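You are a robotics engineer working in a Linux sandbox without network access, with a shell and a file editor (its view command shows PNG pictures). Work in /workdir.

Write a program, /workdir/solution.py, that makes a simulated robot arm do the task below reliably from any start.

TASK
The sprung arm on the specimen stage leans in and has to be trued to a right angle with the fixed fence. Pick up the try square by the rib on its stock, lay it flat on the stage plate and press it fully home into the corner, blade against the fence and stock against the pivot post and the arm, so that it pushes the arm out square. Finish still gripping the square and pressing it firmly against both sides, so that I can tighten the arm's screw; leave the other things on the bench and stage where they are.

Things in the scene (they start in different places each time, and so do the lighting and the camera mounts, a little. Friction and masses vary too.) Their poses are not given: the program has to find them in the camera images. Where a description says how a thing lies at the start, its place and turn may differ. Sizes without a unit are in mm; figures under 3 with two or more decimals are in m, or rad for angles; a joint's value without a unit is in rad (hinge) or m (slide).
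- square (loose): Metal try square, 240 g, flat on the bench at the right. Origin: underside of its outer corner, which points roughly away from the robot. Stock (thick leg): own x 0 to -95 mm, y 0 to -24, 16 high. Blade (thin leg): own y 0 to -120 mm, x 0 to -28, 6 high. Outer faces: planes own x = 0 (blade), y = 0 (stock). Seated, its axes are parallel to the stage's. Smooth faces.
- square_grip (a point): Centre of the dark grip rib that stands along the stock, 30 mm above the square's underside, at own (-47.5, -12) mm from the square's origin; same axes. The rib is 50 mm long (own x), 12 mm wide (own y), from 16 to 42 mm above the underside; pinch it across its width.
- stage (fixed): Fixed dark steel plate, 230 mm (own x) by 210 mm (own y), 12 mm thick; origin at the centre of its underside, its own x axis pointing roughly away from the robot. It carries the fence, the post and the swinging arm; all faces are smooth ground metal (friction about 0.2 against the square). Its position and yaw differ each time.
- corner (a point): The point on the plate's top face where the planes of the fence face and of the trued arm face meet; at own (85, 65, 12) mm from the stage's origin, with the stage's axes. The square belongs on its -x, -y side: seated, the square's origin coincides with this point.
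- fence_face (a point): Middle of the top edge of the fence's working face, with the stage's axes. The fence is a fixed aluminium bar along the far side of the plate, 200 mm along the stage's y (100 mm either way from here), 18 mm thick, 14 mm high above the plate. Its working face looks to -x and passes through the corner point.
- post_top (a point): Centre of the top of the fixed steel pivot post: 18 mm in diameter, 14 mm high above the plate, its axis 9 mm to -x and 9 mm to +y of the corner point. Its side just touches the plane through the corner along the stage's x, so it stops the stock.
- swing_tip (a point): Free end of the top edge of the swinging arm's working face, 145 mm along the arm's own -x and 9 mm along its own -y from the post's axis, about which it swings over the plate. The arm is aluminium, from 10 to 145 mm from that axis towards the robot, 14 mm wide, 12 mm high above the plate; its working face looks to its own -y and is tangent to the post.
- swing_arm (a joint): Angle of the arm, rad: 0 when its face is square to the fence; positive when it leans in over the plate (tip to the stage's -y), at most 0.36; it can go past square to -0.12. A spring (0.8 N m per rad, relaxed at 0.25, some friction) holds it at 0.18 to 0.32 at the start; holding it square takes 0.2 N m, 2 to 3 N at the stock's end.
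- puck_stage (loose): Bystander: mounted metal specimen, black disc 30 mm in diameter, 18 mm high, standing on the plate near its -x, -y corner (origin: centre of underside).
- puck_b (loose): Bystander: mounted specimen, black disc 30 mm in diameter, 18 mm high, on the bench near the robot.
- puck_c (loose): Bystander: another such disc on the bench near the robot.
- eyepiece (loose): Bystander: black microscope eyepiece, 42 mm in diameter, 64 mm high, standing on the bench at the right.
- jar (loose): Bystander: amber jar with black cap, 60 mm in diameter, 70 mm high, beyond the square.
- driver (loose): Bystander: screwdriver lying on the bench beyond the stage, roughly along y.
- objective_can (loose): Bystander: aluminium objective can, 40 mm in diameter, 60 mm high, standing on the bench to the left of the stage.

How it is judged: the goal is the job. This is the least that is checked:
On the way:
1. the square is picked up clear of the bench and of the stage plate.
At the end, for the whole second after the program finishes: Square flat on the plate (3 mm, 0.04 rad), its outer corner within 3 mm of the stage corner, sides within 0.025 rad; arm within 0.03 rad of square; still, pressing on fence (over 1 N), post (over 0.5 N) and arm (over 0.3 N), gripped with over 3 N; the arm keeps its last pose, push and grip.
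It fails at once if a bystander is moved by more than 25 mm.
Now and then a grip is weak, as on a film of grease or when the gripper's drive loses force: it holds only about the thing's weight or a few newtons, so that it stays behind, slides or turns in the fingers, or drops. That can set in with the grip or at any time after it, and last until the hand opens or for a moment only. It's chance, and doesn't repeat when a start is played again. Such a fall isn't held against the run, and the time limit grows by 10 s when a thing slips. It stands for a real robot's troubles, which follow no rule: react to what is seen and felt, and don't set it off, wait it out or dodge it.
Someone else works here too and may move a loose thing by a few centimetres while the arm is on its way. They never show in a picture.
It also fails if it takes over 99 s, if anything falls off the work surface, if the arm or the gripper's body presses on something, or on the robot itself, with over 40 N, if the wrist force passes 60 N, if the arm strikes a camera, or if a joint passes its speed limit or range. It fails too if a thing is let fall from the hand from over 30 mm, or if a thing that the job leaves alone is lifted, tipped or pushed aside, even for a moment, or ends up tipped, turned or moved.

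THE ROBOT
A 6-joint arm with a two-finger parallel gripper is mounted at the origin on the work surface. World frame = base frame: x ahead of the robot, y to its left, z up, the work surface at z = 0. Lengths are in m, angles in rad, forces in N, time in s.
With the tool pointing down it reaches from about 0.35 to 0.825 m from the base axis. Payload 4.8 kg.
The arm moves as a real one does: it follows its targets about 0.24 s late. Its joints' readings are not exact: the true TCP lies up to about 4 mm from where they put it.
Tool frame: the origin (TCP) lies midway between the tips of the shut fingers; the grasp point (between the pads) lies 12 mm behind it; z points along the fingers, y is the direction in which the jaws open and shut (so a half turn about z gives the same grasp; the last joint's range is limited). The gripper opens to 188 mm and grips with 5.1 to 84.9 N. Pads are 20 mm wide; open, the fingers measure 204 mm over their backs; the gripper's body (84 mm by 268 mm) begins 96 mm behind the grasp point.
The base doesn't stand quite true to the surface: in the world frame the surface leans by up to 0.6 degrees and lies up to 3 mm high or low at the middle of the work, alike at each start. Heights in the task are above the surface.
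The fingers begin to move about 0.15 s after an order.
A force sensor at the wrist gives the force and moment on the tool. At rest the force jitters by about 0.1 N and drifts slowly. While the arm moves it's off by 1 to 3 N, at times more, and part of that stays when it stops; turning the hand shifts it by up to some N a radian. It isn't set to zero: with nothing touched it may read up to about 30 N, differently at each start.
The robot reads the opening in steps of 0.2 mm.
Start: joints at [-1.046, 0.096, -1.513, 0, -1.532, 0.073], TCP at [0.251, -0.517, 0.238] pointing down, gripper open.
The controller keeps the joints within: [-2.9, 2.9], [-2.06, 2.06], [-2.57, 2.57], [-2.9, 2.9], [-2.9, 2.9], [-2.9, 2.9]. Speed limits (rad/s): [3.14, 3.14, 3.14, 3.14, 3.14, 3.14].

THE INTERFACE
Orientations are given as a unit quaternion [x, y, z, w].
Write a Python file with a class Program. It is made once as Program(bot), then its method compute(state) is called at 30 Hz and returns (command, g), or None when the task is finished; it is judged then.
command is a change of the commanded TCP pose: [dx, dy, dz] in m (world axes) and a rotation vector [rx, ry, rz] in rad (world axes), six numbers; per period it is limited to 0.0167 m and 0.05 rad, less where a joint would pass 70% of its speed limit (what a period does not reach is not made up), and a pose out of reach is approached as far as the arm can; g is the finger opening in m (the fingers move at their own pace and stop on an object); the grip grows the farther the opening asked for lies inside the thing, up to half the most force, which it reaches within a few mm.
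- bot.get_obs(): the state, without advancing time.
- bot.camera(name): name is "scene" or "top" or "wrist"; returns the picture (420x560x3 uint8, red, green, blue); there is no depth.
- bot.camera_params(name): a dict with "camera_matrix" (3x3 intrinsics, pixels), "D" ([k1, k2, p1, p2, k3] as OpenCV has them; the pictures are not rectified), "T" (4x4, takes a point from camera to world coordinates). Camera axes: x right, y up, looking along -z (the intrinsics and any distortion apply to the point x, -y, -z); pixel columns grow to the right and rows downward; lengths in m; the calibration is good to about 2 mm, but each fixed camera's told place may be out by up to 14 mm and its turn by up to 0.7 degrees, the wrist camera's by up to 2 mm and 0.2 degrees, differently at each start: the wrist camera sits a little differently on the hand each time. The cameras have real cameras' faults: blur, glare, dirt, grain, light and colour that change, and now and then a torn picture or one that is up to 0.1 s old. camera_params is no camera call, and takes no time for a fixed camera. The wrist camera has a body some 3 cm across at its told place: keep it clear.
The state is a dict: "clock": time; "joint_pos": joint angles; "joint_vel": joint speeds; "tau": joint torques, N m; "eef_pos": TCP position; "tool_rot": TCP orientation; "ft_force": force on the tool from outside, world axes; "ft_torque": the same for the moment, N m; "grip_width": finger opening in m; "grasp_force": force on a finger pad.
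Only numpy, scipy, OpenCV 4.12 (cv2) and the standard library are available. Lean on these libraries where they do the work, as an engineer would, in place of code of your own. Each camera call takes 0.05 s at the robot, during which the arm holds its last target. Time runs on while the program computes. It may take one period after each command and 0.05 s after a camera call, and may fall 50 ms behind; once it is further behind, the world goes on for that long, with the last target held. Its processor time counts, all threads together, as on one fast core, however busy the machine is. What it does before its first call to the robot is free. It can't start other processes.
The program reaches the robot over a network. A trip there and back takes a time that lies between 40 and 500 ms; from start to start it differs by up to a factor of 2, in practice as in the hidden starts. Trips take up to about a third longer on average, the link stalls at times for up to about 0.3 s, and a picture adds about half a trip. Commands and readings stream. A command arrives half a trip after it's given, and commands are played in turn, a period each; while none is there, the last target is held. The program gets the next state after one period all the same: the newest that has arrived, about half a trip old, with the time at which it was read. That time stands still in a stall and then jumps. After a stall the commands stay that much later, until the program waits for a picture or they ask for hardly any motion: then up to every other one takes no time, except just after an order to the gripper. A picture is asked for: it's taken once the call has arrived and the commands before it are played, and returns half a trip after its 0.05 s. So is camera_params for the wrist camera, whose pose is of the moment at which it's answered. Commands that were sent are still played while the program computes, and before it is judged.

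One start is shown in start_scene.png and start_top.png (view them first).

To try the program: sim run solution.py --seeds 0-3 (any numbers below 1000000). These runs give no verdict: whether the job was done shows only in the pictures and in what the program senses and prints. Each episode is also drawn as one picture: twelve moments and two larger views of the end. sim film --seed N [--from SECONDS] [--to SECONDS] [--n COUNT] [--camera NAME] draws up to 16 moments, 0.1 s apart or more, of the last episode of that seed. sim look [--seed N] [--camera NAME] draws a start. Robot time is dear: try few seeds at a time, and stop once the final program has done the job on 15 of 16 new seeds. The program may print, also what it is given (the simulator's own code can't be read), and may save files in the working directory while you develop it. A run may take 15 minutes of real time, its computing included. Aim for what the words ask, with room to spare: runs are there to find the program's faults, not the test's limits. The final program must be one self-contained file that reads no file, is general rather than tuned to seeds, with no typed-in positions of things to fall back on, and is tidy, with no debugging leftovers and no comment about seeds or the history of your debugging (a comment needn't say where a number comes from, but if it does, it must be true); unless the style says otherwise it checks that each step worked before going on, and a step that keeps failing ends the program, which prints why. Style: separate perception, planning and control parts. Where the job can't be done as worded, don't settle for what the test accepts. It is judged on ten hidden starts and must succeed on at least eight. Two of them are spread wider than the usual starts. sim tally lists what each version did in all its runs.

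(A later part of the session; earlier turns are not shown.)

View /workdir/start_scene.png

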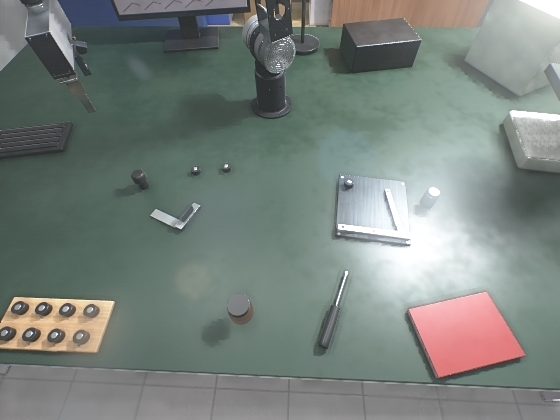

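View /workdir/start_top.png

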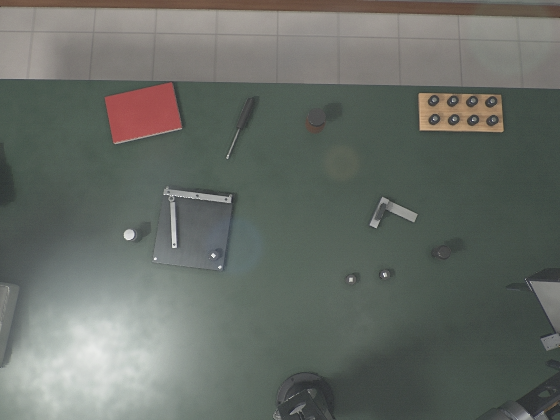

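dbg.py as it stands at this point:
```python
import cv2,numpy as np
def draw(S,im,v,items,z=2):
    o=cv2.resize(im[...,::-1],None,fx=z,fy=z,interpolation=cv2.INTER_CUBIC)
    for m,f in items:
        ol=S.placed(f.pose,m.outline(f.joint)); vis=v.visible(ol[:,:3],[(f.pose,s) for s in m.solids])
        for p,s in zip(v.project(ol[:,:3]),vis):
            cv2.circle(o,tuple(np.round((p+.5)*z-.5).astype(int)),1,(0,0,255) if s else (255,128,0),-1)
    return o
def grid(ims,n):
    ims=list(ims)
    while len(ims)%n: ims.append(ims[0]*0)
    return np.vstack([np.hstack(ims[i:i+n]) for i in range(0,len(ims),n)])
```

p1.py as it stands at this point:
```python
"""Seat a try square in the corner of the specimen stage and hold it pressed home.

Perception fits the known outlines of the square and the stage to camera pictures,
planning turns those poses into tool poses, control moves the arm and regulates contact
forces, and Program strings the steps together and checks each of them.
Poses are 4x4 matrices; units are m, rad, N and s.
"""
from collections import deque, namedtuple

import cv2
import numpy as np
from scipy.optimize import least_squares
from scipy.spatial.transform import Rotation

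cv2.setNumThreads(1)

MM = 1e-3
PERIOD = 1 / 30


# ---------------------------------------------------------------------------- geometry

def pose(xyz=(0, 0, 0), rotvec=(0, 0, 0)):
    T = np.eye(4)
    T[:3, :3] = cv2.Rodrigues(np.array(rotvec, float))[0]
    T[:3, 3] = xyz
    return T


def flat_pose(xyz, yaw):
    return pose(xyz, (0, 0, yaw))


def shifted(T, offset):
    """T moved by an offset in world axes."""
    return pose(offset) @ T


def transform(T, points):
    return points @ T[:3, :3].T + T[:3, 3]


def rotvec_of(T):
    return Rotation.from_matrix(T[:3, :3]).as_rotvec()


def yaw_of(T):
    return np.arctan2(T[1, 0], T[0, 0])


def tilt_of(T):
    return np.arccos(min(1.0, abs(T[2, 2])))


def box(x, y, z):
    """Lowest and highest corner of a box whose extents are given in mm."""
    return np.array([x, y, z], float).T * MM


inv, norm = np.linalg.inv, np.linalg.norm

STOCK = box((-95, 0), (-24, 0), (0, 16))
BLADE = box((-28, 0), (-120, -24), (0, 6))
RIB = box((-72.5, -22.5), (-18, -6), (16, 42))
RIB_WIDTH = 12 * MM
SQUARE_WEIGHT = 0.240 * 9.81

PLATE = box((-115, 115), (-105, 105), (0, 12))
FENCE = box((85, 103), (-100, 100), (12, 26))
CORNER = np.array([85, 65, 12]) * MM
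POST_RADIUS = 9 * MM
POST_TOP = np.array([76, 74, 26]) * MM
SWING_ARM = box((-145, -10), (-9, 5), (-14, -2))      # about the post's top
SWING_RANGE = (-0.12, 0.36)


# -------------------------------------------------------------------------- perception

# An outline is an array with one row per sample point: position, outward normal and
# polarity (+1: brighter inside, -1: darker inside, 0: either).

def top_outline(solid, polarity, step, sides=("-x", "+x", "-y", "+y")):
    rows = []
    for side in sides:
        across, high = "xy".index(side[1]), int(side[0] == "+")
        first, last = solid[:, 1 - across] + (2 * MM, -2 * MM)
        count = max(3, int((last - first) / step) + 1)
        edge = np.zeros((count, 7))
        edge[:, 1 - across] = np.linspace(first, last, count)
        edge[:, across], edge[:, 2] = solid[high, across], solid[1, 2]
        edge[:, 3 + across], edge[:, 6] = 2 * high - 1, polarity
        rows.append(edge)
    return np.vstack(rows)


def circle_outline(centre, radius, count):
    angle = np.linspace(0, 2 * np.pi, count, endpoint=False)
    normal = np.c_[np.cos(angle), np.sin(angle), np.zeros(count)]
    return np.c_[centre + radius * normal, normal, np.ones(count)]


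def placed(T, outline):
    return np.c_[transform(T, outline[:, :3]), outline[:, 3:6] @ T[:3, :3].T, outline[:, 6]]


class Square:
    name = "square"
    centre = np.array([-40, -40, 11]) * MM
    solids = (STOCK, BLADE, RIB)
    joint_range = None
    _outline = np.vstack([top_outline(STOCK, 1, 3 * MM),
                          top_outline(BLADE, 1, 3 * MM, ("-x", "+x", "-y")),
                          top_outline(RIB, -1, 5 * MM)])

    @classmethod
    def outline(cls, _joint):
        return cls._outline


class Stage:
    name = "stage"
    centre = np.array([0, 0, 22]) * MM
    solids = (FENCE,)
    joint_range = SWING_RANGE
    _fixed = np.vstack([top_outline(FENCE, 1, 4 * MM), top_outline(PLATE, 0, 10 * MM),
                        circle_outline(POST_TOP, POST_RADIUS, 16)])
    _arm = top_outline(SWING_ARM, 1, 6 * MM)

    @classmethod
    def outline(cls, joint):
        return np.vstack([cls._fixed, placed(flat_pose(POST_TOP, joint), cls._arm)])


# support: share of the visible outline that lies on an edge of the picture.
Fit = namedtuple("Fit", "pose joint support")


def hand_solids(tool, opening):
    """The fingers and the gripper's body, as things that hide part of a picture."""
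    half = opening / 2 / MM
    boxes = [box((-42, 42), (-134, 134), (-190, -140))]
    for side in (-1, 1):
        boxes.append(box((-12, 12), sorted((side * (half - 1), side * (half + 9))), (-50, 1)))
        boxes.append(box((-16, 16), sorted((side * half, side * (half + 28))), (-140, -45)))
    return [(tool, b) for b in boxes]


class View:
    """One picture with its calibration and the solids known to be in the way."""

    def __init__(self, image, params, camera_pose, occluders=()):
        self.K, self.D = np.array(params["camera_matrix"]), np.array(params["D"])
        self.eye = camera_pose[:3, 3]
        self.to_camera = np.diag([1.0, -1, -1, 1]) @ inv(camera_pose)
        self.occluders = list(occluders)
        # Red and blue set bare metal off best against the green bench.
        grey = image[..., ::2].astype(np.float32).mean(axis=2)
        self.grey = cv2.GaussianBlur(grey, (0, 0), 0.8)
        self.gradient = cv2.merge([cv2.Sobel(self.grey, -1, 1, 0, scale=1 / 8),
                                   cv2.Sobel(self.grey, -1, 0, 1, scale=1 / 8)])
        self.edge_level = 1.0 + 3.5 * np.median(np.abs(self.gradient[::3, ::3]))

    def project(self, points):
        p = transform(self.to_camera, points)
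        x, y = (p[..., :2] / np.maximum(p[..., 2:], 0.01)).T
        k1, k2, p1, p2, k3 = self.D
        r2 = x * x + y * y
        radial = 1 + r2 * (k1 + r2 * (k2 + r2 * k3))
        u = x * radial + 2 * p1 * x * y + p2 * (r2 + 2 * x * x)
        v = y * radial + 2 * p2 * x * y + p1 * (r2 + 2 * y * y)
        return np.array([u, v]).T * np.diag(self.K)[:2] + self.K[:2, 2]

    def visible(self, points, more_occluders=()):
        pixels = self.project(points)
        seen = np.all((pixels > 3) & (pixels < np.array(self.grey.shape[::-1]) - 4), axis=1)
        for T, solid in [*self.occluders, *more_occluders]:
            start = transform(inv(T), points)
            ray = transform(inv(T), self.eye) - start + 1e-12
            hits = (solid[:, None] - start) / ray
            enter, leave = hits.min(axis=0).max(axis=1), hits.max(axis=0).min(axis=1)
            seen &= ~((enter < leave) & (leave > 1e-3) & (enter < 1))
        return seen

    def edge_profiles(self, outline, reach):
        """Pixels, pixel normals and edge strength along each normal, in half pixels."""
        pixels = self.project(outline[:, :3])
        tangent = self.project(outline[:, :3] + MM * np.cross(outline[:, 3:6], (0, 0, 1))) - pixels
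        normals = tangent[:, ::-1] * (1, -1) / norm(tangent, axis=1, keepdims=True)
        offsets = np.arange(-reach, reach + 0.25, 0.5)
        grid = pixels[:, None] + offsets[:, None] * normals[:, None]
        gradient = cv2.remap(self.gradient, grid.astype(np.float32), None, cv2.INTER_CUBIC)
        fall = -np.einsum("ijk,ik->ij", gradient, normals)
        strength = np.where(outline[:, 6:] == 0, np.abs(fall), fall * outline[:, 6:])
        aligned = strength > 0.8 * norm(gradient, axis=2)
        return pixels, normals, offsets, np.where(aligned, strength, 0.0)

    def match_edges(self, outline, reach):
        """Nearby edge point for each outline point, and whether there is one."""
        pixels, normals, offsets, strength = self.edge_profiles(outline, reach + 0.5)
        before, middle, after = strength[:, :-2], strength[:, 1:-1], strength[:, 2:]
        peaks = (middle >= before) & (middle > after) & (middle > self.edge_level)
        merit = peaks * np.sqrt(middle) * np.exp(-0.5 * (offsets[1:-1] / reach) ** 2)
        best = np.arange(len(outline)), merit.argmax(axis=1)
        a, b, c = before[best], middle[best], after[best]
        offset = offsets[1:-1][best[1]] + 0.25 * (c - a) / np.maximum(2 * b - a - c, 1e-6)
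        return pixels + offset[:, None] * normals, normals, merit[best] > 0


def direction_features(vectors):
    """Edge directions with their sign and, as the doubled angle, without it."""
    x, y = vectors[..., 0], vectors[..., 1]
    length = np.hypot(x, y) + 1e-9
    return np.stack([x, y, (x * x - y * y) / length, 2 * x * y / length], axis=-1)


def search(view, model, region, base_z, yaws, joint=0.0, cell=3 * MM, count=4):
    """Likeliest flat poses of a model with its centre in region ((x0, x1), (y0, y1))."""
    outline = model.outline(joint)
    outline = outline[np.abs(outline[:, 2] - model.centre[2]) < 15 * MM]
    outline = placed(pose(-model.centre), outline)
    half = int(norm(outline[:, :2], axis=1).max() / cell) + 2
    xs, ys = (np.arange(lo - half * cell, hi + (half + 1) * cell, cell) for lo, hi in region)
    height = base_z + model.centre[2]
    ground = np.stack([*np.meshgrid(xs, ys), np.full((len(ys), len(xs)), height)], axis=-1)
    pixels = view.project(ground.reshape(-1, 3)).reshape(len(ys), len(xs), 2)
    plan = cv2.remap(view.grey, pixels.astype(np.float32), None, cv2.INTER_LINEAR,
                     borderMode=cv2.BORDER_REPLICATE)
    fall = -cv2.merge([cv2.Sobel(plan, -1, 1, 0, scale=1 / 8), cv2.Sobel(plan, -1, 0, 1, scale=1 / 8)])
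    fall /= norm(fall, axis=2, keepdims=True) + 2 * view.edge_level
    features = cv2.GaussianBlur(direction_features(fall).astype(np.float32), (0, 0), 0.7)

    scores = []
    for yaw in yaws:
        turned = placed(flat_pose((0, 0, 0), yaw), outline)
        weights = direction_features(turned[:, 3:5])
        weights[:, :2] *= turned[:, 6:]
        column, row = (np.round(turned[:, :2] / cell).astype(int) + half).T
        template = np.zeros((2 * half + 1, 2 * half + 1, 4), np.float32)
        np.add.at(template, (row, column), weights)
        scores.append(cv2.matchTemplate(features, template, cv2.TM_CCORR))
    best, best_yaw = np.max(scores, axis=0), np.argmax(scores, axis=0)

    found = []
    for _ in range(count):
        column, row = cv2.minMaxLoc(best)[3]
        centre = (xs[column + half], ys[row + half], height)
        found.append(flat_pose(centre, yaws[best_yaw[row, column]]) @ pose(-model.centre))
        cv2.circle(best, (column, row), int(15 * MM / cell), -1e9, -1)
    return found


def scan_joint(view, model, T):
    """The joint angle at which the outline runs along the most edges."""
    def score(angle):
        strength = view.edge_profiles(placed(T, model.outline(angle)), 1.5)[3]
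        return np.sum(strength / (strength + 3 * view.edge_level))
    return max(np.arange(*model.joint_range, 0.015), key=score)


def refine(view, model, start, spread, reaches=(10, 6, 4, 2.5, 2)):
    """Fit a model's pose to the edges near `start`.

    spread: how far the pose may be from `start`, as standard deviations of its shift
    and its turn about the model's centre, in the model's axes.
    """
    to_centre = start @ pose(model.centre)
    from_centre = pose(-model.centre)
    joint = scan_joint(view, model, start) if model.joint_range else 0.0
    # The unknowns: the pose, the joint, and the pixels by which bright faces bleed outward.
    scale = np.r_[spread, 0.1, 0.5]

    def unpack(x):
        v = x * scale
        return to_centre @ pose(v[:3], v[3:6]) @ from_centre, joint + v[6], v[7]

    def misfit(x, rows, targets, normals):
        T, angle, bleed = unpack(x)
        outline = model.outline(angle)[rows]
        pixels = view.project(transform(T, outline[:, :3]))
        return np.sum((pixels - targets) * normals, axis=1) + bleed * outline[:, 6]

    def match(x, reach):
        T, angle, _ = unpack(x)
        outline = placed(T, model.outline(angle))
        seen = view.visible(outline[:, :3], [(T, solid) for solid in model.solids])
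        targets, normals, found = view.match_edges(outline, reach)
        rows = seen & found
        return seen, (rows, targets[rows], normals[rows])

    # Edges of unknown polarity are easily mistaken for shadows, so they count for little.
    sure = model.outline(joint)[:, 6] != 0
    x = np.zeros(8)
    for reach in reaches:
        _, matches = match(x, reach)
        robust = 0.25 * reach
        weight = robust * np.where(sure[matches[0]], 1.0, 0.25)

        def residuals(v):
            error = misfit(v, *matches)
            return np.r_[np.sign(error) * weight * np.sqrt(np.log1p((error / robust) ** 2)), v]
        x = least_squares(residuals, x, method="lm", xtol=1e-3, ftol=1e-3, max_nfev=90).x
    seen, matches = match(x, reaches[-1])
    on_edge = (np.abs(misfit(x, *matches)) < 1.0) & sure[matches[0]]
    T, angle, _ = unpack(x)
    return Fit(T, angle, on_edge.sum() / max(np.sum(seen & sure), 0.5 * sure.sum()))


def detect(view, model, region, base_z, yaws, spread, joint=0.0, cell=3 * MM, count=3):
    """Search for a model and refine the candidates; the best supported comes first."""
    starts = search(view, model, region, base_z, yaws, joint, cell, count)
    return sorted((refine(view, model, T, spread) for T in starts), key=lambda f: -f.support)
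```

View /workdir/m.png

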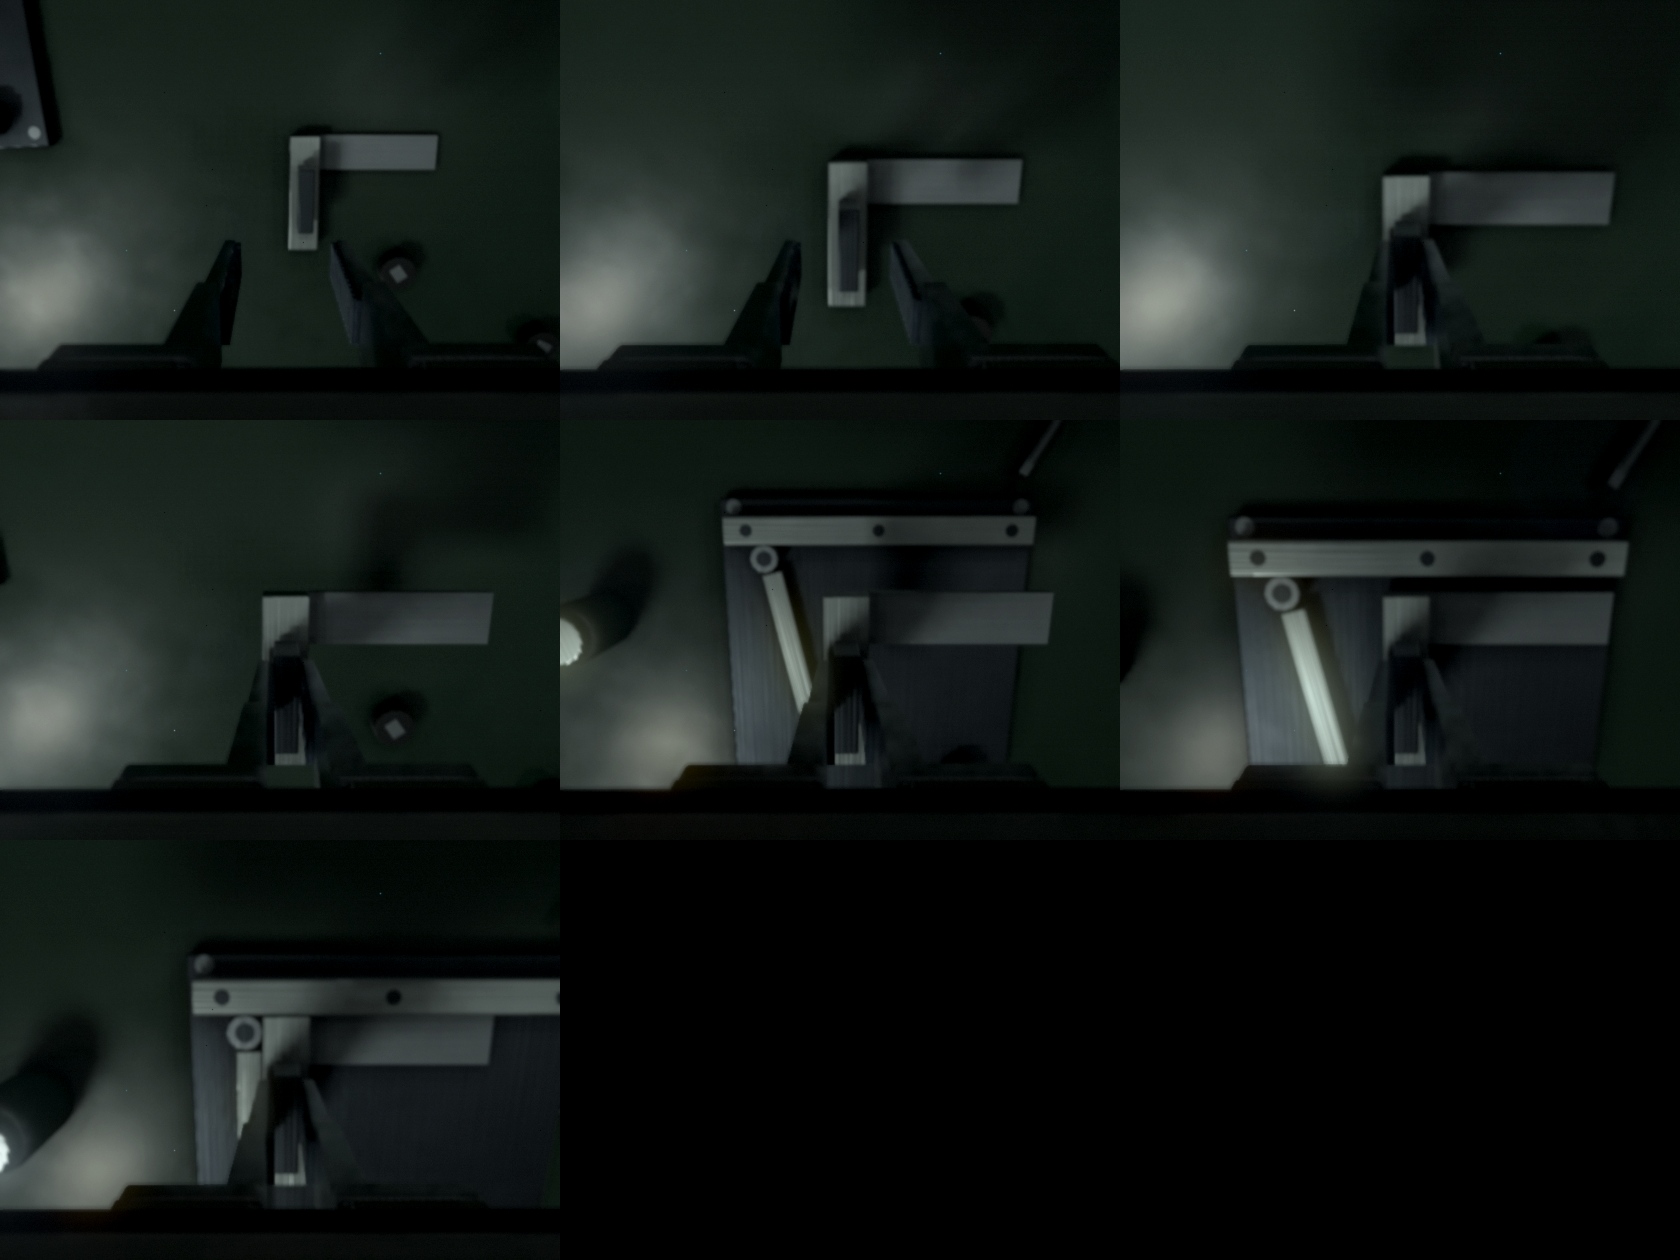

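```bash
cd /workdir; cat > p2.py <<'E'


# Standard deviations of a pose before a fit: shift, then turn, in the model's axes.
FLAT_FROM_AFAR = (0.02, 0.02, 0.003, 0.01, 0.01, 0.1)
FLAT = (0.02, 0.02, 0.01, 0.01, 0.01, 0.1)
TILTED = (0.02, 0.02, 0.02, 0.15, 0.15, 0.1)
JUST_GRIPPED = (0.005, 0.005, 0.0002, 0.002, 0.002, 0.03)
BETWEEN_PADS = (0.008, 0.001, 0.008, 0.004, 0.15, 0.004)

GOOD_SUPPORT = 0.62
LEAST_SUPPORT = 0.45
LEAST_TILT = 0.06       # a fit tilted less than this is taken to lie flat
WORKSPACE = ((0.25, 0.85), (-0.6, 0.6))


def around(T, model, radius):
    return [(c - radius, c + radius) for c in transform(T, model.centre)[:2]]


def survey(view):
    """Rough poses of the stage and of the square beside it, from a fixed camera."""
    stage = detect(view, Stage, WORKSPACE, 0, np.arange(-0.8, 0.81, 0.04), FLAT_FROM_AFAR,
                   joint=0.25, cell=3.5 * MM)[0]
    right_of_stage = (WORKSPACE[0], (WORKSPACE[1][0], max(stage.pose[1, 3] - 0.12, -0.3)))
    square = detect(view, Square, right_of_stage, 0, np.arange(-1.5, 1.51, 0.07),
                    FLAT_FROM_AFAR, count=4)[0]
    return stage, square


def find_square(view, guess, radius, turn):
    """The square, flat or propped on something, within `radius` and `turn` of a guess."""
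    yaws = yaw_of(guess) + np.arange(-turn, turn, 0.06)
    fit = detect(view, Square, around(guess, Square, radius), guess[2, 3], yaws, TILTED,
                 cell=2.5 * MM, count=4)[0]
    flat = refine(view, Square, levelled(fit.pose), FLAT)
    if tilt_of(fit.pose) < LEAST_TILT or flat.support > fit.support - 0.03:
        return flat._replace(pose=levelled(flat.pose))
    return fit


def find_stage(view, guess):
    yaws = yaw_of(guess.pose) + np.arange(-0.1, 0.11, 0.025)
    return detect(view, Stage, around(guess.pose, Stage, 0.05), guess.pose[2, 3], yaws, FLAT,
                  joint=guess.joint, cell=2 * MM)[0]


def find_held_square(view, expected):
    """The square between the pads, where it can slide and turn only in their plane."""
    fit = refine(view, Square, expected, BETWEEN_PADS, reaches=(6, 4, 2.5, 2))
    if fit.support < GOOD_SUPPORT:
        for drop, pitch in ((0, 0.2), (0, -0.2), (0.012, 0), (0.012, 0.25), (0.012, -0.25)):
            start = expected @ pose(PINCH - (0, 0, drop), (0, pitch, 0)) @ pose(-PINCH)
            other = refine(view, Square, start, BETWEEN_PADS)
            if other.support > fit.support + 0.1:
                fit = other
    return fit


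# ---------------------------------------------------------------------------- planning

OPEN = 42 * MM
# The tool in the square's frame: near its centre of mass, fingertips 5 mm above the stock.
GRASP = pose(np.array([-42, -12, 21]) * MM, (np.pi, 0, 0))
PINCH = transform(GRASP, np.array([0, 0, -12]) * MM)

# Places to look from, as offsets; the later ones get round glare and widen the view.
SQUARE_VIEWS = np.array([(0, 0, 130), (30, 60, 170), (-40, -50, 260)]) * MM
STAGE_VIEWS = np.array([(0, 0, 0), (-40, 60, 40), (10, -60, 70), (-70, -30, 110)]) * MM
CLOSE_VIEW = np.array([0, 0, 38]) * MM

TEST_LIFT = 22 * MM     # also clears everything that stands on the plate
CARRY_HEIGHT = 84 * MM  # clears the tallest bystander
HOVER = 6 * MM

# Force of the stage on the square once it is home, in the stage's axes, and the moment
# about the vertical that goes with the blade lying along the fence.
RESTING_FORCE = 2.0
HOME_FORCE = np.array([-11.0, -12.0, 6.5])
HOME_MOMENT = -0.2


def grasp_pose(square):
    tool = square @ GRASP
    bearing = np.arctan2(tool[1, 3], tool[0, 3])
    if not 0.3 < norm(tool[:2, 3]) < 0.83 or abs(bearing - yaw_of(square)) > 2.7:
        raise Failure("the square lies where the hand cannot reach its rib")
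    return tool


def on_plate(stage, offset):
    """Pose of the square at an offset from home, in the stage's axes."""
    return levelled(stage.pose) @ pose(CORNER + offset)


def landing_offset(stage, margin=8 * MM):
    """Offset from home at which the square is clear of the fence and the leaning arm."""
    lean = np.clip(stage.joint + 0.02, 0.2, SWING_RANGE[1])
    overhang = -STOCK[0, 0] + margin - POST_RADIUS
    return np.array([-margin, -overhang * np.tan(lean) - margin, 0])


def lies_on_plate(square, stage):
    local = inv(stage.pose) @ square
    tips = transform(local, np.array([STOCK[0], STOCK[1], BLADE[0]]))
    return tilt_of(square) < LEAST_TILT and np.all(np.abs(tips[:, :2]) < PLATE[1, :2] + 0.03)


def seating_fault(square, stage):
    """What is wrong with the seat of the square, or None."""
    error = inv(stage.pose @ pose(CORNER)) @ square
    if norm(error[:2, 3]) > 2.5 * MM:
        return f"the square stands {norm(error[:2, 3]) / MM:.1f} mm off the corner"
    if abs(yaw_of(error)) > 0.018:
        return f"the square is turned {yaw_of(error):.3f} rad from the fence"
    if tilt_of(error) > 0.04:
        return f"the square is tilted {tilt_of(error):.3f} rad from the plate"
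    return None


# ----------------------------------------------------------------------------- control

class Setback(Exception):
    """A step went wrong in a way that a fresh grip may cure."""


class Failure(Exception):
    """The job cannot go on."""


class Arm:
    """Motions, written as generators that yield one command a period."""

    SPEED, TURN_SPEED = 0.17, 0.7
    TOUCH_SPEED = 2.5 * MM
    BUMP_FORCE = 18.0
    FIRM_GRIP = 15.0
    # How far the tool gives under a force: outward from the base, sideways, upward.
    COMPLIANCE = np.array([0.33, 1.2, 0.11]) * MM
    YAW_COMPLIANCE = 0.04
    GAIN = 0.55     # 1/s; low enough for the slowest link

    def __init__(self, state):
        self.wrenches = deque(maxlen=5)
        self.state, self.stale = state, 0
        self.record(state)
        self.target = self.tool
        self.opening = OPEN
        self.carrying = False
        self.zero = np.zeros(6)

    def record(self, state):
        self.stale = self.stale + 1 if state["clock"] == self.state["clock"] else 0
        self.state = state
        self.wrenches.append(np.r_[state["ft_force"], state["ft_torque"]])

    @property
    def tool(self):
        return pose(self.state["eef_pos"], Rotation.from_quat(self.state["tool_rot"]).as_rotvec())

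    @property
    def wrench(self):
        return np.mean(self.wrenches, axis=0) - self.zero

    @property
    def link_stalled(self):
        return self.stale > 2

    @property
    def on_rib(self):
        return abs(self.state["grip_width"] - RIB_WIDTH) < 3.5 * MM

    @property
    def empty(self):
        return self.state["grip_width"] < RIB_WIDTH / 2

    @property
    def grip_firm(self):
        return self.on_rib and self.state["grasp_force"] > self.FIRM_GRIP

    def step(self, target):
        if self.carrying and self.empty:
            raise Setback("the square fell out of the fingers")
        command = np.r_[target[:3, 3] - self.target[:3, 3], rotvec_of(target @ inv(self.target))]
        self.target = target
        yield command

    def nudge(self, velocity, spin=(0, 0, 0)):
        """Move on for one period, unless the readings that ask for it are stale."""
        dt = 0.0 if self.link_stalled else PERIOD
        target = pose(rotvec=np.multiply(spin, dt)) @ self.target
        target[:3, 3] = self.target[:3, 3] + np.multiply(velocity, dt)
        yield from self.step(target)

    def wait(self, seconds):
        for _ in range(round(seconds / PERIOD)):
            yield from self.step(self.target)

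    def move(self, goal, speed=SPEED, via=None, guarded=True, least_time=0.6):
        """Move smoothly to a pose, curving towards `via` if given."""
        start = self.target
        a, c = start[:3, 3], goal[:3, 3]
        b = (a + c) / 2 if via is None else via
        turn = rotvec_of(goal @ inv(start))
        time = max(least_time, (norm(b - a) + norm(c - b)) / speed, norm(turn) / self.TURN_SPEED)
        force = self.wrench[:3]
        for u in np.linspace(0, 1, int(time / PERIOD) + 2)[1:]:
            if guarded and norm(self.wrench[:3] - force) > self.BUMP_FORCE:
                yield from self.move(shifted(self.tool, (0, 0, 5 * MM)), guarded=False,
                                     least_time=0.15)
                raise Setback("the hand bumped into something")
            s = u * u * (3 - 2 * u)
            target = pose(rotvec=s * turn) @ start
            target[:3, 3] = (1 - s) ** 2 * a + 2 * s * (1 - s) * b + s * s * c
            yield from self.step(target)

    def rise_to(self, height):
        if height > self.target[2, 3]:
            yield from self.move(shifted(self.target, (0, 0, height - self.target[2, 3])), 0.08)

    def tare(self):
        readings = []
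        for _ in range(12):
            yield from self.step(self.target)
            readings.append(self.wrenches[-1])
        self.zero = np.mean(readings, axis=0)

    def touch_down(self, depth):
        """Lower until the load rests on something, and go back to where it first did."""
        floor = self.target[2, 3] - depth
        while self.wrench[2] < RESTING_FORCE:
            if self.target[2, 3] < floor:
                raise Setback("the square did not meet the plate")
            yield from self.nudge((0, 0, -self.TOUCH_SPEED))
        overshoot = self.tool[2, 3] - self.target[2, 3]
        yield from self.move(shifted(self.target, (0, 0, overshoot)), guarded=False, least_time=0.1)

    def give(self, force):
        """The shift of the target that changes the push on a rigid thing by `force`."""
        x, y = self.target[:2, 3]
        axes = flat_pose((0, 0, 0), np.arctan2(y, x))[:3, :3]
        return axes @ (self.COMPLIANCE * (axes.T @ force))

    def regulate(self, force, moment, upright, lead=(0, 0, 0)):
        """One period of bringing the contact force and the moment about the vertical to
        the given values, while keeping the tool from being bent away from `upright`."""
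        velocity = self.GAIN * self.give(self.wrench[:3] - force) + lead
        spin = self.GAIN * rotvec_of(upright @ inv(self.tool))
        spin[2] = 0.0
        if moment is not None:
            spin[2] = self.GAIN * self.YAW_COMPLIANCE * (self.wrench[5] - moment)
        yield from self.nudge(np.clip(velocity, -0.015, 0.015), np.clip(spin, -0.01, 0.01))


# -------------------------------------------------------------------------------- task

class Program:
    ATTEMPTS = 5
    LAST_RESTART = 80.0     # s; after this there is no time for another attempt
    DEADLINE = 106.0        # s; the time limit when something has slipped, less a margin

    def __init__(self, bot):
        self.bot = bot
        self.arm = Arm(bot.get_obs())
        self.wrist_params = self.hand_eye = None
        self.stage = None           # latest fit of the stage
        self.stage_seen_close = False
        self.square = None          # where the square lies, or can be set down
        self.square_lost = False
        self.grip = None            # pose of the square in the tool's frame
        self.steps = self.run()

    def compute(self, state):
        self.arm.record(state)
        command = next(self.steps, None)
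        return None if command is None else (command, self.arm.opening)

    def run(self):
        try:
            self.survey_bench()
            for attempt in range(1, self.ATTEMPTS + 1):
                try:
                    yield from self.pick_up()
                    yield from self.carry_to_stage()
                    yield from self.lay_down()
                    yield from self.press_home()
                    print("The square is home and held: the arm's screw can be tightened.")
                    return
                except Setback as setback:
                    clock = self.arm.state["clock"]
                    print(f"Attempt {attempt}, at {clock:.0f} s: {setback}.")
                    if attempt == self.ATTEMPTS or clock > self.LAST_RESTART:
                        raise Failure(f"{setback}, with no time or attempt left") from None
                    yield from self.let_go()
        except (Failure, Setback) as failure:
            print(f"Stopped: {failure}.")

    # Looking

    def survey_bench(self):
        stages, squares = [], []
        for name in ("top", "top", "scene", "scene"):
            params = self.bot.camera_params(name)
            stage, square = survey(View(self.bot.camera(name), params, params["T"]))
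            stages.append(stage)
            squares.append(square)
            stage, square = (max(fits, key=lambda f: f.support) for fits in (stages, squares))
            if min(stage.support, square.support) > GOOD_SUPPORT:
                break
        for model, fit in ((Stage, stage), (Square, square)):
            if fit.support < LEAST_SUPPORT:
                raise Failure(f"the {model.name} is not to be seen on the bench")
        self.stage, self.square = stage, levelled(square.pose)

    def look(self, settle=0.8, in_contact=False):
        """A wrist picture, taken once the arm has come to rest."""
        arm = self.arm
        yield from arm.wait(settle)
        image = self.bot.camera("wrist")
        if self.wrist_params is None:
            self.wrist_params = self.bot.camera_params("wrist")
        arm.record(self.bot.get_obs())
        tool = arm.tool
        if self.hand_eye is None:
            self.hand_eye = inv(tool) @ self.wrist_params["T"]
        if not in_contact:
            arm.target = tool
        return View(image, self.wrist_params, tool @ self.hand_eye,
                    hand_solids(tool, arm.state["grip_width"]))

    def look_while_holding(self):
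        """A wrist picture with the square masked, and whether the square has slipped."""
        for settle in (0.8, 0.1):
            view = yield from self.look(settle)
            expected = self.arm.tool @ self.grip
            fit = find_held_square(view, expected)
            change = inv(expected) @ fit.pose
            slide = transform(change, PINCH) - PINCH
            slipped = (fit.support > LEAST_SUPPORT
                       and (norm(slide) > 3.5 * MM or tilt_of(change) > 0.025))
            if fit.support > LEAST_SUPPORT and not slipped:
                break
        if slipped:
            self.grip = self.grip @ pose(slide)
        view.occluders += [(fit.pose if slipped else expected, s) for s in Square.solids]
        return view, slipped

    def check_grip(self, slipped):
        if slipped:
            raise Setback("the square slipped in the fingers")
        if not self.arm.grip_firm:
            raise Setback("the grip has gone weak")

    def locate_square(self):
        """Find the square from above, then from just over its rib until it stays put."""
        arm = self.arm
        if self.grip is None or self.square_lost:
            turn = np.pi if self.square_lost else 0.8
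            for offset in SQUARE_VIEWS:
                goal = shifted(levelled(self.square) @ GRASP, offset)
                yield from arm.rise_to(min(goal[2, 3], 0.12))
                yield from arm.move(goal)
                fit = find_square((yield from self.look()), self.square, offset[2], turn)
                if fit.support > GOOD_SUPPORT:
                    break
            else:
                raise Failure("the wrist camera does not find the square")
            self.square, self.square_lost = fit.pose, False

        misses = 0
        for _ in range(4):
            yield from arm.move(shifted(grasp_pose(self.square), CLOSE_VIEW), 0.1)
            fit = find_square((yield from self.look()), self.square, 0.06, 0.6)
            if fit.support < LEAST_SUPPORT:
                misses += 1
                if misses == 2:
                    break
                continue
            change, self.square = inv(self.square) @ fit.pose, fit.pose
            if norm(transform(change, PINCH) - PINCH) < 6 * MM and norm(rotvec_of(change)) < 0.1:
                return
        self.square_lost = True
        raise Setback("the square is not where it was seen")

    # The steps of the job

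    def pick_up(self):
        arm = self.arm
        yield from self.locate_square()
        yield from arm.move(grasp_pose(self.square), 0.03)
        yield from arm.wait(0.4)
        arm.opening = 0.0
        view = yield from self.look(0.8, in_contact=True)
        fit = refine(view, Square, self.square, JUST_GRIPPED)
        seen = fit.support > LEAST_SUPPORT
        self.grip = inv(arm.tool) @ fit.pose if seen else inv(GRASP)
        if not arm.on_rib:
            raise Setback("the fingers did not close on the rib")
        self.check_grip(slipped=False)

        arm.carrying = True
        yield from arm.rise_to(arm.target[2, 3] + TEST_LIFT)
        _, slipped = yield from self.look_while_holding()
        self.check_grip(slipped)

    def tool_over_plate(self, offset):
        return on_plate(self.stage, offset) @ inv(self.grip)

    def carry_to_stage(self):
        """Bring the square over a free part of the plate and measure the stage."""
        arm = self.arm
        if self.stage_seen_close and lies_on_plate(self.square, self.stage):
            offset = landing_offset(self.stage)
            self.square = on_plate(self.stage, offset)
            yield from arm.move(self.tool_over_plate(offset + (0, 0, TEST_LIFT)), 0.06)
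            return

        yield from arm.rise_to(arm.target[2, 3] + CARRY_HEIGHT - TEST_LIFT)
        above = self.tool_over_plate(landing_offset(self.stage, 20 * MM))
        above[2, 3] = arm.target[2, 3]
        # Come in along the fence, so as not to pass over the specimen on the plate.
        via = above[:3, 3] - 0.13 * levelled(self.stage.pose)[:3, 1]
        any_slip = False
        for offset in STAGE_VIEWS:
            yield from arm.move(shifted(above, offset), via=via)
            via = None
            view, slipped = yield from self.look_while_holding()
            any_slip |= slipped
            fit = find_stage(view, self.stage)
            if fit.support > GOOD_SUPPORT:
                break
        else:
            raise Failure("the wrist camera does not find the stage")
        self.stage, self.stage_seen_close = fit, True
        self.square = on_plate(self.stage, landing_offset(self.stage))
        self.check_grip(any_slip)

    def lay_down(self):
        arm = self.arm
        hover = self.tool_over_plate(landing_offset(self.stage) + (0, 0, HOVER))
        yield from arm.move(hover, 0.06, via=shifted(hover, (0, 0, TEST_LIFT))[:3, 3])
        view, slipped = yield from self.look_while_holding()
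        self.check_grip(slipped)
        fit = refine(view, Stage, self.stage.pose, FLAT)
        if fit.support > GOOD_SUPPORT:
            self.stage = fit._replace(joint=self.stage.joint)
        yield from arm.tare()
        yield from arm.touch_down(HOVER + 8 * MM)

    def press_home(self):
        arm = self.arm
        axes = levelled(self.stage.pose)[:3, :3]
        home = self.tool_over_plate(np.zeros(3))
        home[2, 3] = arm.target[2, 3]

        # Slide along the plate, swinging the arm out, to just short of the corner.
        yield from arm.move(shifted(home, axes @ (-1.5 * MM, -1 * MM, 0)), 0.018)
        yield from arm.wait(0.4)
        for _ in range(2):
            yield from self.hold_home(home, axes)
            view = yield from self.look(0.2, in_contact=True)
            fault = self.seen_fault(view)
            if fault is None:
                yield from self.hold_home(home, axes)
                return
        raise Setback(fault)

    def hold_home(self, home, axes):
        """Regulate the push into the corner until it has been steady for half a second."""
        arm = self.arm
        goal = axes @ HOME_FORCE
        steady = weak = 0
        for _ in range(round(14 / PERIOD)):
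            force = axes.T @ arm.wrench[:3]
            past = axes.T @ (arm.tool[:3, 3] - home[:3, 3])
            if past[0] > 7 * MM or past[1] > 7 * MM or past[2] < -4 * MM:
                raise Setback("the fingers slide on the rib")
            weak = 0 if arm.grip_firm else weak + 1
            if weak > 15:
                raise Setback("the grip has gone weak")
            on_fence = force[0] < 0.6 * HOME_FORCE[0]
            near = (np.all(np.abs(force - HOME_FORCE) < 2.0) and not weak
                    and abs(arm.wrench[5] - HOME_MOMENT) < 0.12)
            steady = steady + (not arm.link_stalled) if near else 0
            if steady > 15:
                return
            yield from arm.regulate(goal, HOME_MOMENT if on_fence else None, home)
        raise Setback(f"the push into the corner does not settle ({np.round(force, 1)} N)")

    def seen_fault(self, view):
        """Check the seat in a picture; what glare hides is taken from earlier fits."""
        square = self.arm.tool @ self.grip
        fit = refine(view, Square, square, BETWEEN_PADS, reaches=(6, 4, 2.5, 2))
        if fit.support > LEAST_SUPPORT:
            square = fit.pose
        return seating_fault(square, self.stage)

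    def let_go(self):
        """Set the square down at its last safe place if it is still held, and open."""
        arm = self.arm
        if arm.carrying:
            arm.carrying = False
            if not arm.empty:
                down = shifted(self.square @ inv(self.grip), (0, 0, 2 * MM))
                over = shifted(down, (0, 0, max(0.0, arm.target[2, 3] - down[2, 3])))
                yield from arm.move(over, 0.04, guarded=False, least_time=0.1)
                yield from arm.move(down, 0.04, guarded=False)
                yield from arm.wait(0.5)
            if arm.empty:
                fallen = levelled(arm.tool @ self.grip)
                fallen[2, 3] = self.stage.pose[2, 3] + CORNER[2] / 2
                self.square, self.square_lost = fallen, True
        arm.opening = OPEN
        yield from arm.wait(0.6)
        clear = (self.square @ GRASP)[2, 3] + CLOSE_VIEW[2]
        yield from arm.move(shifted(arm.target, (0, 0, max(0.0, clear - arm.target[2, 3]))),
                            0.06, guarded=False)
E
python3 - <<'E'
s=open('p1.py').read()
s=s.replace('''def box(x, y, z):''','''def levelled(T):
    """T without its tilt."""
    return flat_pose(T[:3, 3], yaw_of(T))


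def box(x, y, z):''')
s=s.replace("SQUARE_WEIGHT = 0.240 * 9.81\n","")
open('solution.py','w').write(s+open('p2.py').read())
E
cat > hook.py <<'E'


import pickle,os,time as _t
np.set_printoptions(precision=4,suppress=True,linewidth=200)
_P=Program; _cur=[None]
_VI=View.__init__
def _vi(s,image,params,cp,occ=()):
    _VI(s,image,params,cp,occ); s.rec=dict(im=image,par=params,cp=cp,occ=s.occluders,fits=[],t=_cur[0].arm.state['clock'],tool=_cur[0].arm.tool,grip=_cur[0].grip); _cur[0].views.append(s.rec)
View.__init__=_vi
def _pr(n,f,ref=None):
    T=f.pose if ref is None else inv(ref)@f.pose
    print(f"  {_cur[0].arm.state['clock']:.1f} {n}",(T[:3,3]*1e3).round(1),rotvec_of(T).round(3),f"j{f.joint:.3f} s{f.support:.2f}")
def _wrap(name,model,rel=False):
    fn=globals()[name]
    def w(view,*a,**k):
        f=fn(view,*a,**k); view.rec['fits'].append((model,tuple(f))); _pr(name,f,a[0] if rel else None); return f
    globals()[name]=w
_wrap('find_square','Square');_wrap('find_stage','Stage');_wrap('find_held_square','Square',True)
_sv=survey
def survey(v):
    a,b=_sv(v); _pr('top stage',a);_pr('top sq',b); v.rec['fits']+=[('Stage',tuple(a)),('Square',tuple(b))]; return a,b
_sf=seating_fault
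def seating_fault(sq,st):
    _pr('seat',st._replace(pose=sq),st.pose@pose(CORNER)); _cur[0].views[-1]['fits']+=[('Square',(sq,0,1)),('Stage',(st.pose,0,1))]; return _sf(sq,st)
class Program(_P):
    def __init__(s,bot):
        _cur[0]=s; s.views=[]; s.log=[]; s.tag=''; _P.__init__(s,bot)
        s.id='%.0f_%.0f'%tuple(np.abs(bot.camera_params('top')['T'][:2,3])*1e4)
        for n in ('pick_up','carry_to_stage','lay_down','press_home','hold_home','let_go'):
            def mk(n,f):
                def g(*a):
                    s.tag=n; s.t0=s.arm.state['clock']; return (yield from f(*a))
                return g
            setattr(s,n,mk(n,getattr(s,n)))
    def inject(s,r): return r
    def compute(s,st):
        r=s.inject(_P.compute(s,st)); s.log.append((st,s.arm.target,s.tag,s.arm.zero,s.stage.pose if s.stage else None))
        if r is None:
            R=levelled(s.stage.pose)[:3,:3]; w=s.arm.wrench
            print('  end',s.id,R.T@w[:3],round(w[5],2),'grip',round(st['grasp_force'],1),'tilt',rotvec_of(s.arm.tool@s.grip)[:2], 'held',((GRASP@s.grip)[:3,3]*1e3).round(1))
            pickle.dump((s.log,s.views),open(f'/workdir/data/r{s.id}.pkl','wb'))
        return r
E
cat > show.py <<'E'
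import sys,pickle,numpy as np,cv2,solution as S
from dbg import *
np.set_printoptions(precision=2,suppress=True,linewidth=200)
def load(i): return pickle.load(open(f'data/r{i}.pkl','rb'))
def mk(r): return S.View(r['im'],r['par'],r['cp'],r['occ'][:5])
if __name__=='__main__':
  if sys.argv[1]=='log':
    l,V=load(sys.argv[2]); a,b,n=float(sys.argv[3]),float(sys.argv[4]),int(sys.argv[5])
    R=S.levelled(l[-1][4])[:3,:3]; p0=l[-1][0]['eef_pos']
    for s,T,t,z,_ in l[::n]:
        if a<s['clock']<b: print(t[:5],round(s['clock'],2),R.T@(T[:3,3]-p0)*1e3,R.T@(s['eef_pos']-p0)*1e3,R.T@(s['ft_force']-z[:3]),round(s['ft_torque'][2]-z[5],2),round(s['grasp_force'],1),round(s['grip_width']*1e3,1))
  else:
    out=[]
    for i in sys.argv[2:]:
        V=load(i)[1]
        if sys.argv[1]!='all': V=[V[int(k)] for k in sys.argv[1].split(',')]
        for r in V:
            o=draw(S,r['im'],mk(r),[(getattr(S,m),S.Fit(*f)) for m,f in r['fits']])
            o=cv2.resize(o,(560,420),interpolation=cv2.INTER_AREA); cv2.putText(o,f"{i} {r['t']:.1f}",(5,410),0,.6,(0,255,255),1); out.append(o)
    cv2.imwrite('m.png',grid(out,4 if len(out)>9 else 3))
E
cat solution.py hook.py > dev.py; sim run dev.py --seeds 2-4
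```

```text
seed 2: stopped at 99.01 s: out of time (99.01 s, 2.17 s of it while the program computed)
  peaks (forces smoothed over 0.04 s; joint_speed as a share of its limit): {'wrist_N': 18.72, 'joint_speed': 0.14}; upsets: ['square was moved 19 mm at 3.9 s']
  printed:
      0.0 top stage [551.5 142.6   0.6] [ 0.001 -0.001 -0.244] j0.258 s0.92
      0.0 top sq [ 648.1 -238.3    0.5] [-0.006 -0.    -0.368] j0.000 s0.85
      5.8 find_square [ 652.9 -246.7    8.1] [ 0.    0.   -0.37] j0.000 s0.99
      8.2 find_square [ 652.8 -246.6    7.5] [ 0.    0.   -0.37] j0.000 s0.92
      13.4 find_held_square [0.3 0.1 1. ] [-0.    -0.004  0.001] j0.000 s0.96
      17.8 find_held_square [ 0.3 -0.2  0.8] [-0.    -0.011  0.002] j0.000 s0.76
      17.8 find_stage [538.7 141.2   4.1] [ 0.001 -0.002 -0.244] j0.266 s0.97
      20.5 find_held_square [ 0.4 -0.1  0.8] [-0.001 -0.01   0.   ] j0.000 s0.95
    Attempt 1, at 41 s: the push into the corner does not settle ([ -9.9 -12.1  14.9] N).
      46.2 find_square [621.  151.   15.6] [ 0.     0.    -0.246] j0.000 s0.99
      51.4 find_held_square [ 0.5 -0.1  0.7] [-0.001 -0.012 -0.   ] j0.000 s0.85
      53.9 find_held_square [0.4 0.  1.1] [-0.001 -0.012 -0.   ] j0.000 s0.95
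    Attempt 2, at 74 s: the push into the corner does not settle ([-10.5 -12.3  13.7] N).
      79.8 find_square [621.1 151.3  15.5] [ 0.     0.    -0.246] j0.000 s0.99
      85.0 find_held_square [ 0.5 -0.   1. ] [-0.001 -0.007 -0.   ] j0.000 s0.88
      87.5 find_held_square [0.4 0.  1.2] [-0.001 -0.005 -0.   ] j0.000 s0.94
seed 3: ran (61.01 s, 2.58 s of it while the program computed)
  peaks (forces smoothed over 0.04 s; joint_speed as a share of its limit): {'wrist_N': 5.53, 'joint_speed': 0.31}; upsets: ['square was moved 25 mm at 3.3 s']
  printed:
      0.0 top stage [563.   39.2   0.4] [-0.    -0.001  0.054] j0.195 s0.91
      0.0 top sq [ 617.4 -192.4    0.6] [-0.004 -0.002  0.605] j0.000 s0.85
      5.4 find_square [ 603.9 -159.     6.9] [0.    0.    0.603] j0.000 s0.99
      7.8 find_square [ 604.6 -157.6    7.2] [0.    0.    0.602] j0.000 s0.93
    Attempt 1, at 11 s: the grip has gone weak.
      13.9 find_square [ 604.5 -157.3    7.1] [0.  0.  0.6] j0.000 s0.92
      18.8 find_held_square [0.  0.9 0.8] [0.001 0.026 0.002] j0.000 s0.88
      19.2 find_held_square [0.  0.9 0.7] [0.001 0.027 0.002] j0.000 s0.88
    Attempt 2, at 19 s: the square slipped in the fingers.
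      23.6 find_square [ 603.9 -158.5    7.2] [0.    0.    0.602] j0.000 s0.95
      28.4 find_held_square [0.  0.9 0.7] [0.001 0.022 0.002] j0.000 s0.89
      31.9 find_held_square [0.3 1.1 1.5] [0.001 0.015 0.003] j0.000 s0.79
      31.9 find_stage [563.1  50.3   5.2] [-0.005 -0.003  0.051] j0.204 s0.95
      34.6 find_held_square [-1.7  0.7 -4. ] [-0.     0.066  0.004] j0.000 s0.92
      35.1 find_held_square [-1.7  0.7 -4. ] [-0.     0.066  0.004] j0.000 s0.92
    Attempt 3, at 35 s: the square slipped in the fingers.
      39.4 find_square [636.6  90.4  16.6] [0.   0.   0.05] j0.000 s0.95
      44.4 find_held_square [0.2 1.1 1.4] [0.    0.024 0.001] j0.000 s0.80
      46.8 find_held_square [0.2 1.1 1.3] [0.    0.025 0.001] j0.000 s0.80
      47.3 find_held_square [0.2 1.1 1.4] [0.    0.025 0.001] j0.000 s0.80
    Attempt 4, at 47 s: the square slipped in the fingers.
      51.7 find_square [637.6  89.2  16.7] [0.    0.    0.049] j0.000 s0.94
      56.6 find_held_square [0.3 1.1 1.5] [-0.     0.023  0.001] j0.000 s0.81
      59.0 find_held_square [0.3 1.1 1.4] [-0.     0.027  0.001] j0.000 s0.83
      59.5 find_held_square [0.3 1.1 1.4] [-0.     0.026  0.001] j0.000 s0.84
    Attempt 5, at 60 s: the square slipped in the fingers.
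    Stopped: the square slipped in the fingers, with no time or attempt left.
      end 3928_814 [ 7.2387 -0.1546 -3.8575] 0.01 grip 42.4 tilt [0.0005 0.0001] held [0.9 1.3 3. ]
seed 4: stopped at 99.01 s: out of time (99.01 s, 2.76 s of it while the program computed)
  peaks (forces smoothed over 0.04 s; joint_speed as a share of its limit): {'wrist_N': 21.02, 'joint_speed': 0.3}
  printed:
      0.0 top stage [507.1 206.3  -0.8] [-0.001  0.001 -0.195] j0.249 s0.93
      0.0 top sq [ 508.6 -196.1   -0.2] [-0.003  0.001  0.574] j0.000 s0.85
      5.8 find_square [ 523.9 -198.8    6.8] [0.    0.    0.587] j0.000 s0.98
      8.4 find_square [ 523.8 -199.     6.4] [0.    0.    0.585] j0.000 s0.94
      13.5 find_held_square [ 0.   0.4 -0. ] [0.    0.003 0.001] j0.000 s0.89
      18.2 find_held_square [-0.3  0.5  0.4] [0.    0.018 0.001] j0.000 s0.79
      18.2 find_stage [519.  207.5   1.6] [-0.006 -0.001 -0.182] j0.246 s0.94
      21.0 find_held_square [-0.4  0.7  0.6] [0.001 0.021 0.002] j0.000 s0.87
    Attempt 1, at 40 s: the push into the corner does not settle ([-11.1 -11.8  15.7] N).
      46.1 find_square [600.5 224.9  14.3] [ 0.     0.    -0.181] j0.000 s0.77
      51.2 find_held_square [0.2 0.5 0.6] [0.001 0.018 0.   ] j0.000 s0.77
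      53.8 find_held_square [-0.   0.5  0.6] [0.    0.02  0.002] j0.000 s0.86
    Attempt 2, at 73 s: the push into the corner does not settle ([-10.1 -11.8  14.3] N).
      78.8 find_square [600.8 224.5  14.2] [ 0.     0.    -0.182] j0.000 s0.79
      83.9 find_held_square [0.4 0.7 0.8] [0.001 0.015 0.001] j0.000 s0.70
      86.4 find_held_square [0.1 0.5 0.8] [0.001 0.016 0.002] j0.000 s0.84
seed 2 drawn, picture: /workdir/pics/film_6_2.png
seed 3 drawn, picture: /workdir/pics/film_6_3.png
seed 4 drawn, picture: /workdir/pics/film_6_4.png
3 run
```

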